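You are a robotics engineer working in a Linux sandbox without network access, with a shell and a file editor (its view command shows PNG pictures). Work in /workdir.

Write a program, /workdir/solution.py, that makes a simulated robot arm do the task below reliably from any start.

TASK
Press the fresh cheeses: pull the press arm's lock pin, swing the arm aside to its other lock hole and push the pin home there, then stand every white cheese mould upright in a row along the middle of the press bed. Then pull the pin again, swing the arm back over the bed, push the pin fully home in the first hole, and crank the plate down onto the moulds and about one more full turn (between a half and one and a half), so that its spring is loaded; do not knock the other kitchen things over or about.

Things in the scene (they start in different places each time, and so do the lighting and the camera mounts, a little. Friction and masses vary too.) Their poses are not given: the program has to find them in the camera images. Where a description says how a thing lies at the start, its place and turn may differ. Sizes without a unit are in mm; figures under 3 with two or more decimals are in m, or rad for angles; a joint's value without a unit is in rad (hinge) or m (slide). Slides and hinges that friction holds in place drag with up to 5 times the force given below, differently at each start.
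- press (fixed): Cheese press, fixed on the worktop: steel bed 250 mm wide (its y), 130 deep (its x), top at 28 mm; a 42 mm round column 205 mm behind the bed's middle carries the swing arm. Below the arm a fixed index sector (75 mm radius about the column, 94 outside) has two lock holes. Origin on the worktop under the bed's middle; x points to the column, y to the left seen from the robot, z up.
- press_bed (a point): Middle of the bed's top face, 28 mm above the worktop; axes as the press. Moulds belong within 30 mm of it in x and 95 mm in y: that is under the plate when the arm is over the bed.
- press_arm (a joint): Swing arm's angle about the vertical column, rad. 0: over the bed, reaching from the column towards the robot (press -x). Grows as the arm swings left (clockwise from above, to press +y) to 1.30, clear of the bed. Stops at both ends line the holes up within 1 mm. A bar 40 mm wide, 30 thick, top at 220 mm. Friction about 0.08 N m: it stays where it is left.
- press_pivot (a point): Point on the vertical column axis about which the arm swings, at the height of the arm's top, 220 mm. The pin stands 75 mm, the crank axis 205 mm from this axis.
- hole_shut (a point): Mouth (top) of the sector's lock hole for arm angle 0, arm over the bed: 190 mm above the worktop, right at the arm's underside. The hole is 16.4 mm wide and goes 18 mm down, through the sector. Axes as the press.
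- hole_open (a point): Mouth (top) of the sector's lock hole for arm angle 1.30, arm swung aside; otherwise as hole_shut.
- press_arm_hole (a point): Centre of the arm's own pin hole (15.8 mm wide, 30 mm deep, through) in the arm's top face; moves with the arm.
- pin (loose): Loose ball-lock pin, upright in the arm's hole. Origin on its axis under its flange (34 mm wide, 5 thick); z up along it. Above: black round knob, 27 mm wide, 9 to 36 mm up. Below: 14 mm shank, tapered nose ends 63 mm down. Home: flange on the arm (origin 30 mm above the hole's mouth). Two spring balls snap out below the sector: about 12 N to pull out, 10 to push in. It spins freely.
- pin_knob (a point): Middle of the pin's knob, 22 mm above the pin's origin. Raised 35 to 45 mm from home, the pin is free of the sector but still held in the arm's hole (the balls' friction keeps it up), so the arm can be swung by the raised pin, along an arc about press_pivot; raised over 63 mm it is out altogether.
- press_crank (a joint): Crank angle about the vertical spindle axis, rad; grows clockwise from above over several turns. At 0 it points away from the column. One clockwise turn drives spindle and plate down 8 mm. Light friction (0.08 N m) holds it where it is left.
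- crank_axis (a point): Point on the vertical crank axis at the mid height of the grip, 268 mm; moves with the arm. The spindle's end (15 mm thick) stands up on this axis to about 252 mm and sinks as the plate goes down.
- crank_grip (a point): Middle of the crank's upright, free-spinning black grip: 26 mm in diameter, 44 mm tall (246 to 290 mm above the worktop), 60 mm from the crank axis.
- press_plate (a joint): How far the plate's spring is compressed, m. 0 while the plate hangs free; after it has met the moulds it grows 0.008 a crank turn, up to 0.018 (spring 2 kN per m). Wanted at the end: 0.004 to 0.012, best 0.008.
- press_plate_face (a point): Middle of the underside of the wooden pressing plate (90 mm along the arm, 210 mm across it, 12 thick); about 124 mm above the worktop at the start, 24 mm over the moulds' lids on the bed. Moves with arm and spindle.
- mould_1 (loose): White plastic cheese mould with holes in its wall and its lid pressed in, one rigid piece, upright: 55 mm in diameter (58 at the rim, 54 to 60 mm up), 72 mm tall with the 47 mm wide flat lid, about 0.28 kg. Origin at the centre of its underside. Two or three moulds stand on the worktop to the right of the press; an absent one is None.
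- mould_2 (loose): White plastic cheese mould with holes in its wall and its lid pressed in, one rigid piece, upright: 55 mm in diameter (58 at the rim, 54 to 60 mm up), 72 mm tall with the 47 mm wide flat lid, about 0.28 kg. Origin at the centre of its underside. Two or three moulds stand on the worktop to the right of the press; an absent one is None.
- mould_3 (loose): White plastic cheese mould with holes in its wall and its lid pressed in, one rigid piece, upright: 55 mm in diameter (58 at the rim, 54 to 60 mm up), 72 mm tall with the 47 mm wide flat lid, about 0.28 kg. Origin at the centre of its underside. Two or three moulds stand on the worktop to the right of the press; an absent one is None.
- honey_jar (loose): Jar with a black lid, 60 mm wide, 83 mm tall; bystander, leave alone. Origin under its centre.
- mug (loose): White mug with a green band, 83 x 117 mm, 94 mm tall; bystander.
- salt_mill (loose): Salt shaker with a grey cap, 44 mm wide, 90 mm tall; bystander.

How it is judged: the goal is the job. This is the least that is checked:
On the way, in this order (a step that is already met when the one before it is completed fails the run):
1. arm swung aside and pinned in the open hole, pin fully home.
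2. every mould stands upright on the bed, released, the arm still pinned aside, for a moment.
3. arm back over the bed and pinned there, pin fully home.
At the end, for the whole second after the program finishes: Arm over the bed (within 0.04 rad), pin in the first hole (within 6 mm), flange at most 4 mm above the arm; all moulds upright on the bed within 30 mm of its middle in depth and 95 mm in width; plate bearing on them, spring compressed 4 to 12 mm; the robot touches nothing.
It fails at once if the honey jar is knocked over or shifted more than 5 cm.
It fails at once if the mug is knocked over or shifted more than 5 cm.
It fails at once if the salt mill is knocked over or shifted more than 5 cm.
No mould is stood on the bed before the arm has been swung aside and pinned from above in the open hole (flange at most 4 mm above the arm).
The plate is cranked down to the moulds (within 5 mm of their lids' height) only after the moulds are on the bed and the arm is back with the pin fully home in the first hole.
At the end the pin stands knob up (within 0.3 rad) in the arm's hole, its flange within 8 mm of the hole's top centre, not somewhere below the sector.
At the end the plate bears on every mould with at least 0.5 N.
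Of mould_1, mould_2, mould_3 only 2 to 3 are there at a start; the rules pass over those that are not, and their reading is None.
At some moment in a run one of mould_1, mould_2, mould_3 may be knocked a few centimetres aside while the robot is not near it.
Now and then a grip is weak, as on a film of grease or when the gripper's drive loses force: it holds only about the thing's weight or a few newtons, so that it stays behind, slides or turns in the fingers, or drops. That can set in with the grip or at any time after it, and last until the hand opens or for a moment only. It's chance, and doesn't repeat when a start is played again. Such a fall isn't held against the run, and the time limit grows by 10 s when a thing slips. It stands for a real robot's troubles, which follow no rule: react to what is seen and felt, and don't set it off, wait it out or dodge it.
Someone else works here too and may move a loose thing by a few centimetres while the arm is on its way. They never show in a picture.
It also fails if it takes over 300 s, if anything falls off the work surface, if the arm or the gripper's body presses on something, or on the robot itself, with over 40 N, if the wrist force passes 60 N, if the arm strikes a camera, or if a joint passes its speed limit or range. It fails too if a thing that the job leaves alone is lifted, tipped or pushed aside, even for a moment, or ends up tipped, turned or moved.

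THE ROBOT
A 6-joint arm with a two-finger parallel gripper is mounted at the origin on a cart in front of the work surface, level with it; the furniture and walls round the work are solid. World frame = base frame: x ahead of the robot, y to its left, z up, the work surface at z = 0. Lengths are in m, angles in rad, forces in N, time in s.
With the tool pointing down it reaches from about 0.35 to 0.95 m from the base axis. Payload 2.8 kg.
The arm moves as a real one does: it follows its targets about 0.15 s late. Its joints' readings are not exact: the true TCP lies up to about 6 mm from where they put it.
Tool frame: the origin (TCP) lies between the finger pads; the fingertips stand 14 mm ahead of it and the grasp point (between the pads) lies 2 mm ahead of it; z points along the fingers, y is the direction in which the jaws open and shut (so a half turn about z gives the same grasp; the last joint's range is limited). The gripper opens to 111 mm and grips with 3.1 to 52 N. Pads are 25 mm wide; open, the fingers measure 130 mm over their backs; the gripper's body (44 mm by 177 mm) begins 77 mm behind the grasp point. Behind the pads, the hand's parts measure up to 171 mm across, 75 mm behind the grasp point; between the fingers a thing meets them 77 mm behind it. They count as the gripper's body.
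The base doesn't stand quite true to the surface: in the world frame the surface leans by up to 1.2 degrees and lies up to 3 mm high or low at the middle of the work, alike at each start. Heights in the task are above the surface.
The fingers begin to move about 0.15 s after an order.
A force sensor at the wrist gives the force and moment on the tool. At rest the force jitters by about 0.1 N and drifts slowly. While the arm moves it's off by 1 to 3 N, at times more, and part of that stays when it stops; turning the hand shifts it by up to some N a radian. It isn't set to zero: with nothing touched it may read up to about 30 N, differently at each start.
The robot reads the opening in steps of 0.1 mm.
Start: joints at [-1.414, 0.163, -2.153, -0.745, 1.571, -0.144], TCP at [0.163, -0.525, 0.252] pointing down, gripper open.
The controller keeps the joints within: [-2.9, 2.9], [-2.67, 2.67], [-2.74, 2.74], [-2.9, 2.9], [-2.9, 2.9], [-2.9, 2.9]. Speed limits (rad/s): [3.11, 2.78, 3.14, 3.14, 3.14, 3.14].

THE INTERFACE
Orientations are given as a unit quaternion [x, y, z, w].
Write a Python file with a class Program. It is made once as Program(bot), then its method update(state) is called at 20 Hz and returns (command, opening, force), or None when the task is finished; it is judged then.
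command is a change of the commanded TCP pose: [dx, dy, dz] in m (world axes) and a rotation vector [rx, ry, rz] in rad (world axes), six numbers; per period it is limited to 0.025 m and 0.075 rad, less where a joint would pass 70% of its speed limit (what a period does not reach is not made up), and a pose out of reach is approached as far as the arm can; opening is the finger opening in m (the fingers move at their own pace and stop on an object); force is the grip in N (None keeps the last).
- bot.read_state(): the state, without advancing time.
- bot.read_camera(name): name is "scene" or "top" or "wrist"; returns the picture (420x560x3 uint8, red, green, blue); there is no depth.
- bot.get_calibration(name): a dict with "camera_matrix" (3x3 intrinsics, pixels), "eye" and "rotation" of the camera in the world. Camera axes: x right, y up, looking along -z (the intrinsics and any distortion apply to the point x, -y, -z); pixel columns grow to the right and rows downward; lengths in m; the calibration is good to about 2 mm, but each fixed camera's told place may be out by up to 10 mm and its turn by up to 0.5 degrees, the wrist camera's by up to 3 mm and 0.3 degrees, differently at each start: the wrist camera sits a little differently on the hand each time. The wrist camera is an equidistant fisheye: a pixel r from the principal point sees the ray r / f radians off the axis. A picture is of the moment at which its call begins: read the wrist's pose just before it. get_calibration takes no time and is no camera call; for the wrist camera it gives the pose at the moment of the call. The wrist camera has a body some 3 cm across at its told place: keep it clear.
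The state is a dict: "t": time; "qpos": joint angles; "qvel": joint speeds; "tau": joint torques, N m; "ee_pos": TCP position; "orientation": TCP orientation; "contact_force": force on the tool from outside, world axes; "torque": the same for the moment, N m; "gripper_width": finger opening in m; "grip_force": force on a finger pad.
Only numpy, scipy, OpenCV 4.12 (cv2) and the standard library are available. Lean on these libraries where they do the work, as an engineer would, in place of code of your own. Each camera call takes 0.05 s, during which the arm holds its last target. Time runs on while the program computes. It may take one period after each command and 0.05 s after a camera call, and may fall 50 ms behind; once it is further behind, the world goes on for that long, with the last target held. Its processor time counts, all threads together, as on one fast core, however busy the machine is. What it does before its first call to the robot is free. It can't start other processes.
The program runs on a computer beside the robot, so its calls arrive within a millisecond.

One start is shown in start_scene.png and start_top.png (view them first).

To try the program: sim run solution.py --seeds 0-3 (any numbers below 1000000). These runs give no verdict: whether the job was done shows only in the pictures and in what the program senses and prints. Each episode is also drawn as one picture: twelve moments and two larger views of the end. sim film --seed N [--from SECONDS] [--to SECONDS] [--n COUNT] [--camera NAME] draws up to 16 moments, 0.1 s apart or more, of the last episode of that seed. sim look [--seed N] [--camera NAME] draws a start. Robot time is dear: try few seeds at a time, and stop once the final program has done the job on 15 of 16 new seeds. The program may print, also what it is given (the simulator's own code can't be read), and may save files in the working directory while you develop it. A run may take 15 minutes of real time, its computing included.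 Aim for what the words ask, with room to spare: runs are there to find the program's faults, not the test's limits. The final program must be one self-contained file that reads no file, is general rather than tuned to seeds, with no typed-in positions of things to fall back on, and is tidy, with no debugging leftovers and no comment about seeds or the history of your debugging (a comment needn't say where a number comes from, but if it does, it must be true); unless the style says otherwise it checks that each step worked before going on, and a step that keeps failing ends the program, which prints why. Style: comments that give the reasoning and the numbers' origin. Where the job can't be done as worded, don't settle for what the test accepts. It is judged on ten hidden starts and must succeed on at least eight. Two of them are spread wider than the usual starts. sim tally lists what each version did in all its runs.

View /workdir/start_scene.png

View /workdir/start_top.png

```bash
cd /workdir; ls -la; sim --help; sim run --help; sim film --help; sim look --help; nproc; python3 -c "import cv2,scipy,numpy;print(cv2.__version__,scipy.__version__,numpy.__version__)"; pip list 2>/dev/null
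```

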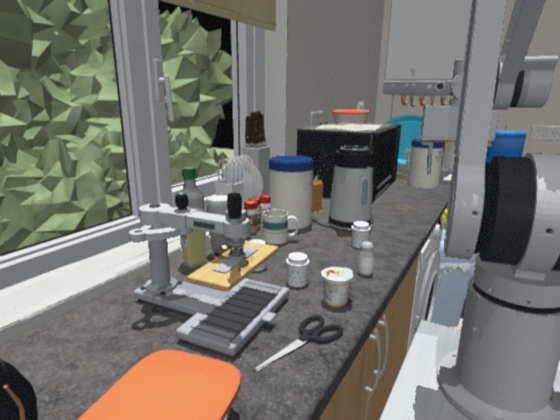

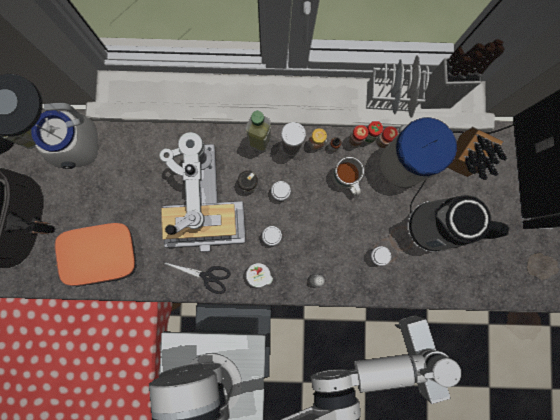

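```text
total 788
drwxr-xr-x  3 agent agent   4096 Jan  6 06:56 .
drwxr-xr-x 23 root  root    4096 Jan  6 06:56 ..
drwxr-xr-x  2 agent agent   4096 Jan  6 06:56 pics
-rw-r--r--  1 agent agent 392946 Jan  1  1970 start_scene.png
-rw-r--r--  1 agent agent 401240 Jan  1  1970 start_top.png
usage: sim [-h] {run,look,film,tally} ...

positional arguments:
  {run,look,film,tally}

options:
  -h, --help            show this help message and exit
usage: sim run [-h] [--seeds SEEDS] [--film] program

positional arguments:
  program

options:
  -h, --help     show this help message and exit
  --seeds SEEDS
  --film
usage: sim film [-h] [--seed SEED] [--from START] [--to STOP] [--n N]
                [--camera CAMERA]

options:
  -h, --help       show this help message and exit
  --seed SEED
  --from START
  --to STOP
  --n N
  --camera CAMERA
usage: sim look [-h] [--seed SEED] [--camera CAMERA]

options:
  -h, --help       show this help message and exit
  --seed SEED
  --camera CAMERA
4
4.12.0 1.16.1 2.3.5
```

```bash
cd /workdir; ls pics; for s in 0 1 2 3 4 5; do sim look --seed $s --camera top; done; sim look --seed 0 --camera wrist; sim look --seed 0 --camera scene; ls pics; sim tally
```

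```text
picture: /workdir/pics/look_1.png
picture: /workdir/pics/look_2.png
picture: /workdir/pics/look_3.png
picture: /workdir/pics/look_4.png
picture: /workdir/pics/look_5.png
picture: /workdir/pics/look_6.png
picture: /workdir/pics/look_7.png
picture: /workdir/pics/look_8.png
look_1.png
look_2.png
look_3.png
look_4.png
look_5.png
look_6.png
look_7.png
look_8.png
no runs yet
```

```bash
cd /workdir; python3 -c "
import cv2,numpy as np
ims=[cv2.imread(f'pics/look_{i}.png') for i in range(1,9)]
print([i.shape for i in ims])
c=[cv2.resize(i[90:320,90:470],None,fx=2.4,fy=2.4,interpolation=cv2.INTER_CUBIC) for i in ims[:6]]
cv2.imwrite('m.png',np.vstack([np.hstack(c[0:2]),np.hstack(c[2:4]),np.hstack(c[4:6])]))
cv2.imwrite('m2.png',cv2.resize(np.hstack(ims[6:8]),None,fx=1.6,fy=1.6))
"
```

View /workdir/m.png

View /workdir/m2.png

```text
[(420, 560, 3), (420, 560, 3), (420, 560, 3), (420, 560, 3), (420, 560, 3), (420, 560, 3), (420, 560, 3), (420, 560, 3)]
```

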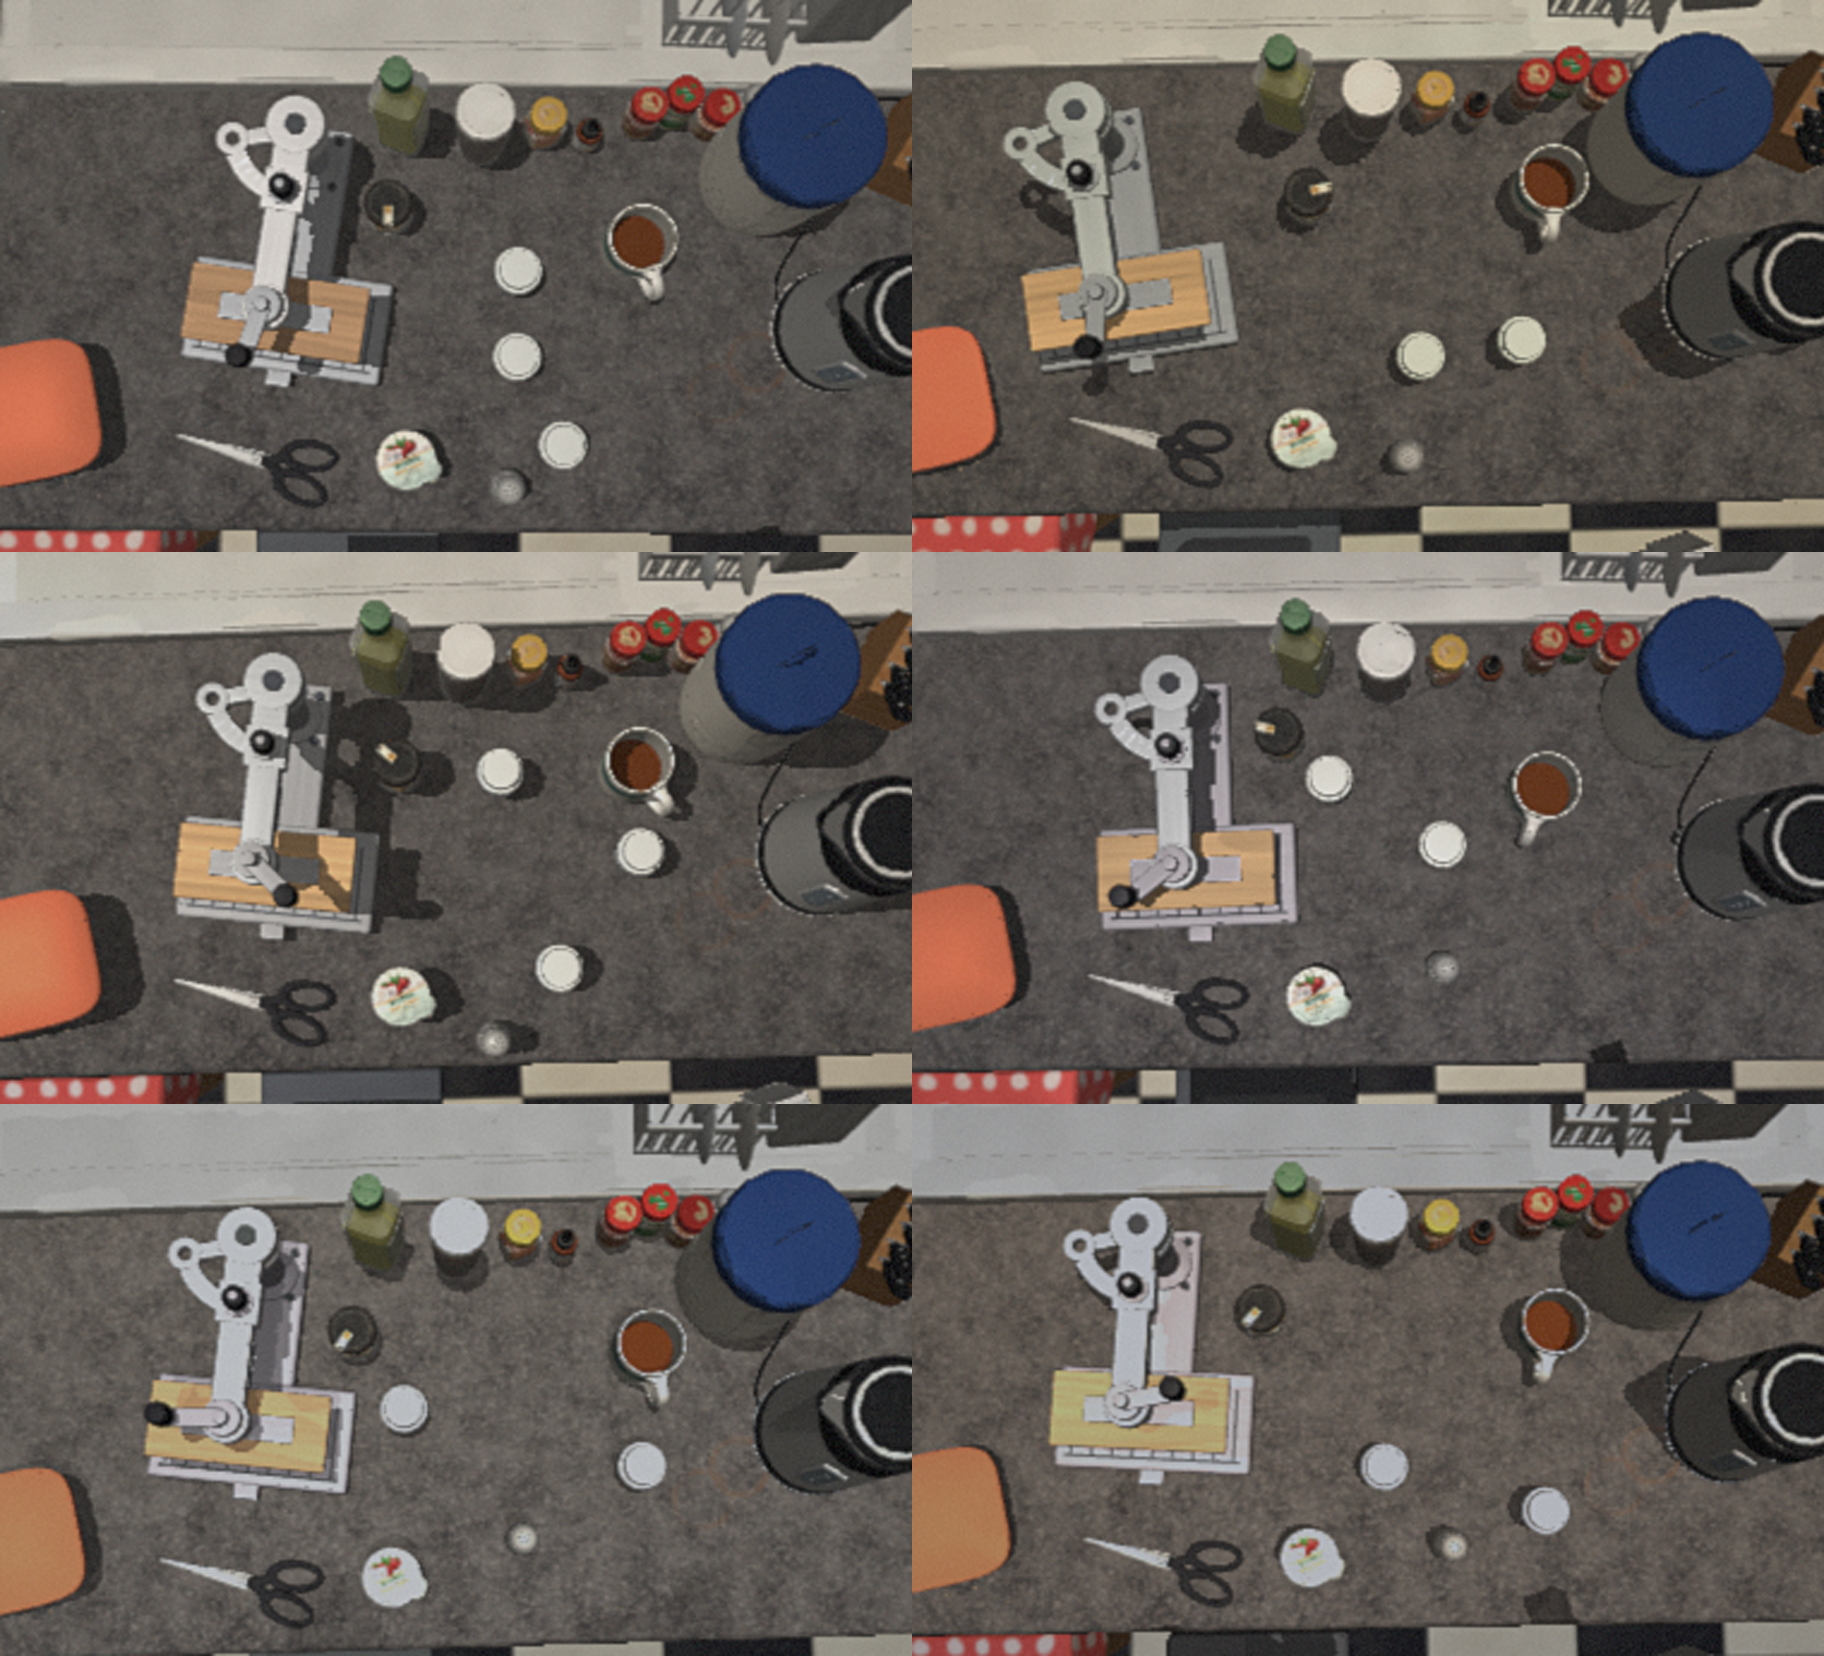

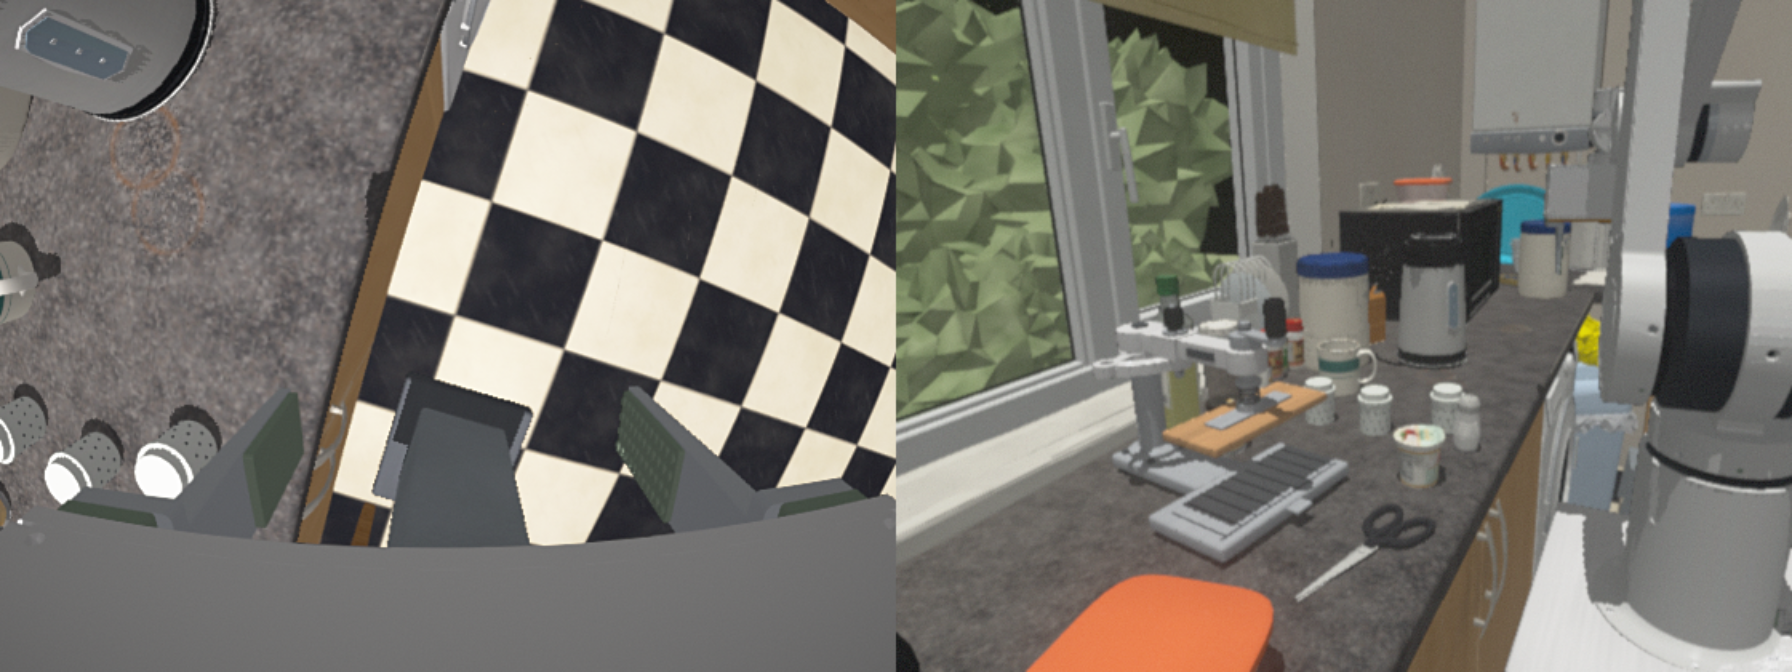

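```bash
cd /workdir; mkdir -p data dev; cat > dev/probe0.py <<'E'
import numpy as np, pickle, time, os
np.set_printoptions(precision=4,suppress=True)
class Program:
    def __init__(s,bot):
        s.bot=bot
    def update(s,st):
        d={'st':st}
        for n in ['top','scene','wrist']:
            c=s.bot.get_calibration(n); d[n]=(s.bot.read_camera(n),c)
            print(n,c)
        print(st, os.getcwd())
        k=len([f for f in os.listdir('/workdir/data') if f.startswith('p0_')])
        pickle.dump(d,open(f'/workdir/data/p0_{k}.pkl','wb'))
        return None
E
time sim run dev/probe0.py --seeds 0; ls data pics
```

```text
seed 0: ran (1.45 s)
  peaks (forces smoothed over 0.04 s; joint_speed as a share of its limit): {'wrist_N': 0.02, 'joint_speed': 0.0}
  printed:
    top {'camera_matrix': array([[482.0394,   0.    , 272.2126],
           [  0.    , 482.0394, 217.6325],
           [  0.    ,   0.    ,   1.    ]]), 'eye': array([ 0.4221, -0.1804,  1.481 ]), 'rotation': array([-0.0284,  0.0243,  0.7068, -0.7065])}
    scene {'camera_matrix': array([[389.2611,   0.    , 277.498 ],
           [  0.    , 389.2611, 214.2568],
           [  0.    ,   0.    ,   1.    ]]), 'eye': array([0.0727, 0.6121, 0.4499]), 'rotation': array([-0.14  ,  0.5756,  0.7851, -0.1807])}
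    wrist {'camera_matrix': array([[325.1923,   0.    , 277.0177],
           [  0.    , 325.1923, 209.7261],
           [  0.    ,   0.    ,   1.    ]]), 'eye': array([ 0.1881, -0.593 ,  0.4006]), 'rotation': array([ 0.0203, -0.1283,  0.9803, -0.1487])}
    {'t': 0.0, 'qpos': array([-1.4144,  0.1631, -2.1538, -0.7445,  1.5708, -0.1444]), 'qvel': array([ 0.0003, -0.0003, -0.0013, -0.0005, -0.001 , -0.0002]), 'tau': array([  0.3144, -29.8569,  22.5782,  -4.417 ,   0.0094,   0.0151]), 'ee_pos': array([ 0.1629, -0.5249,  0.2518]), 'orientation': array([ 0.8051, -0.5932, -0.0006, -0.0006]), 'contact_force': array([  4.8054,   9.3112, -15.6011]), 'torque': array([ 0.317 , -0.0122,  0.0918]), 'grip_force': 0.0, 'gripper_width': 0.111} /workdir
1 run
data:
p0_0.pkl

pics:
look_1.png
look_2.png
look_3.png
look_4.png
look_5.png
look_6.png
look_7.png
look_8.png

real	0m13.709s
user	0m0.051s
sys	0m0.012s
```

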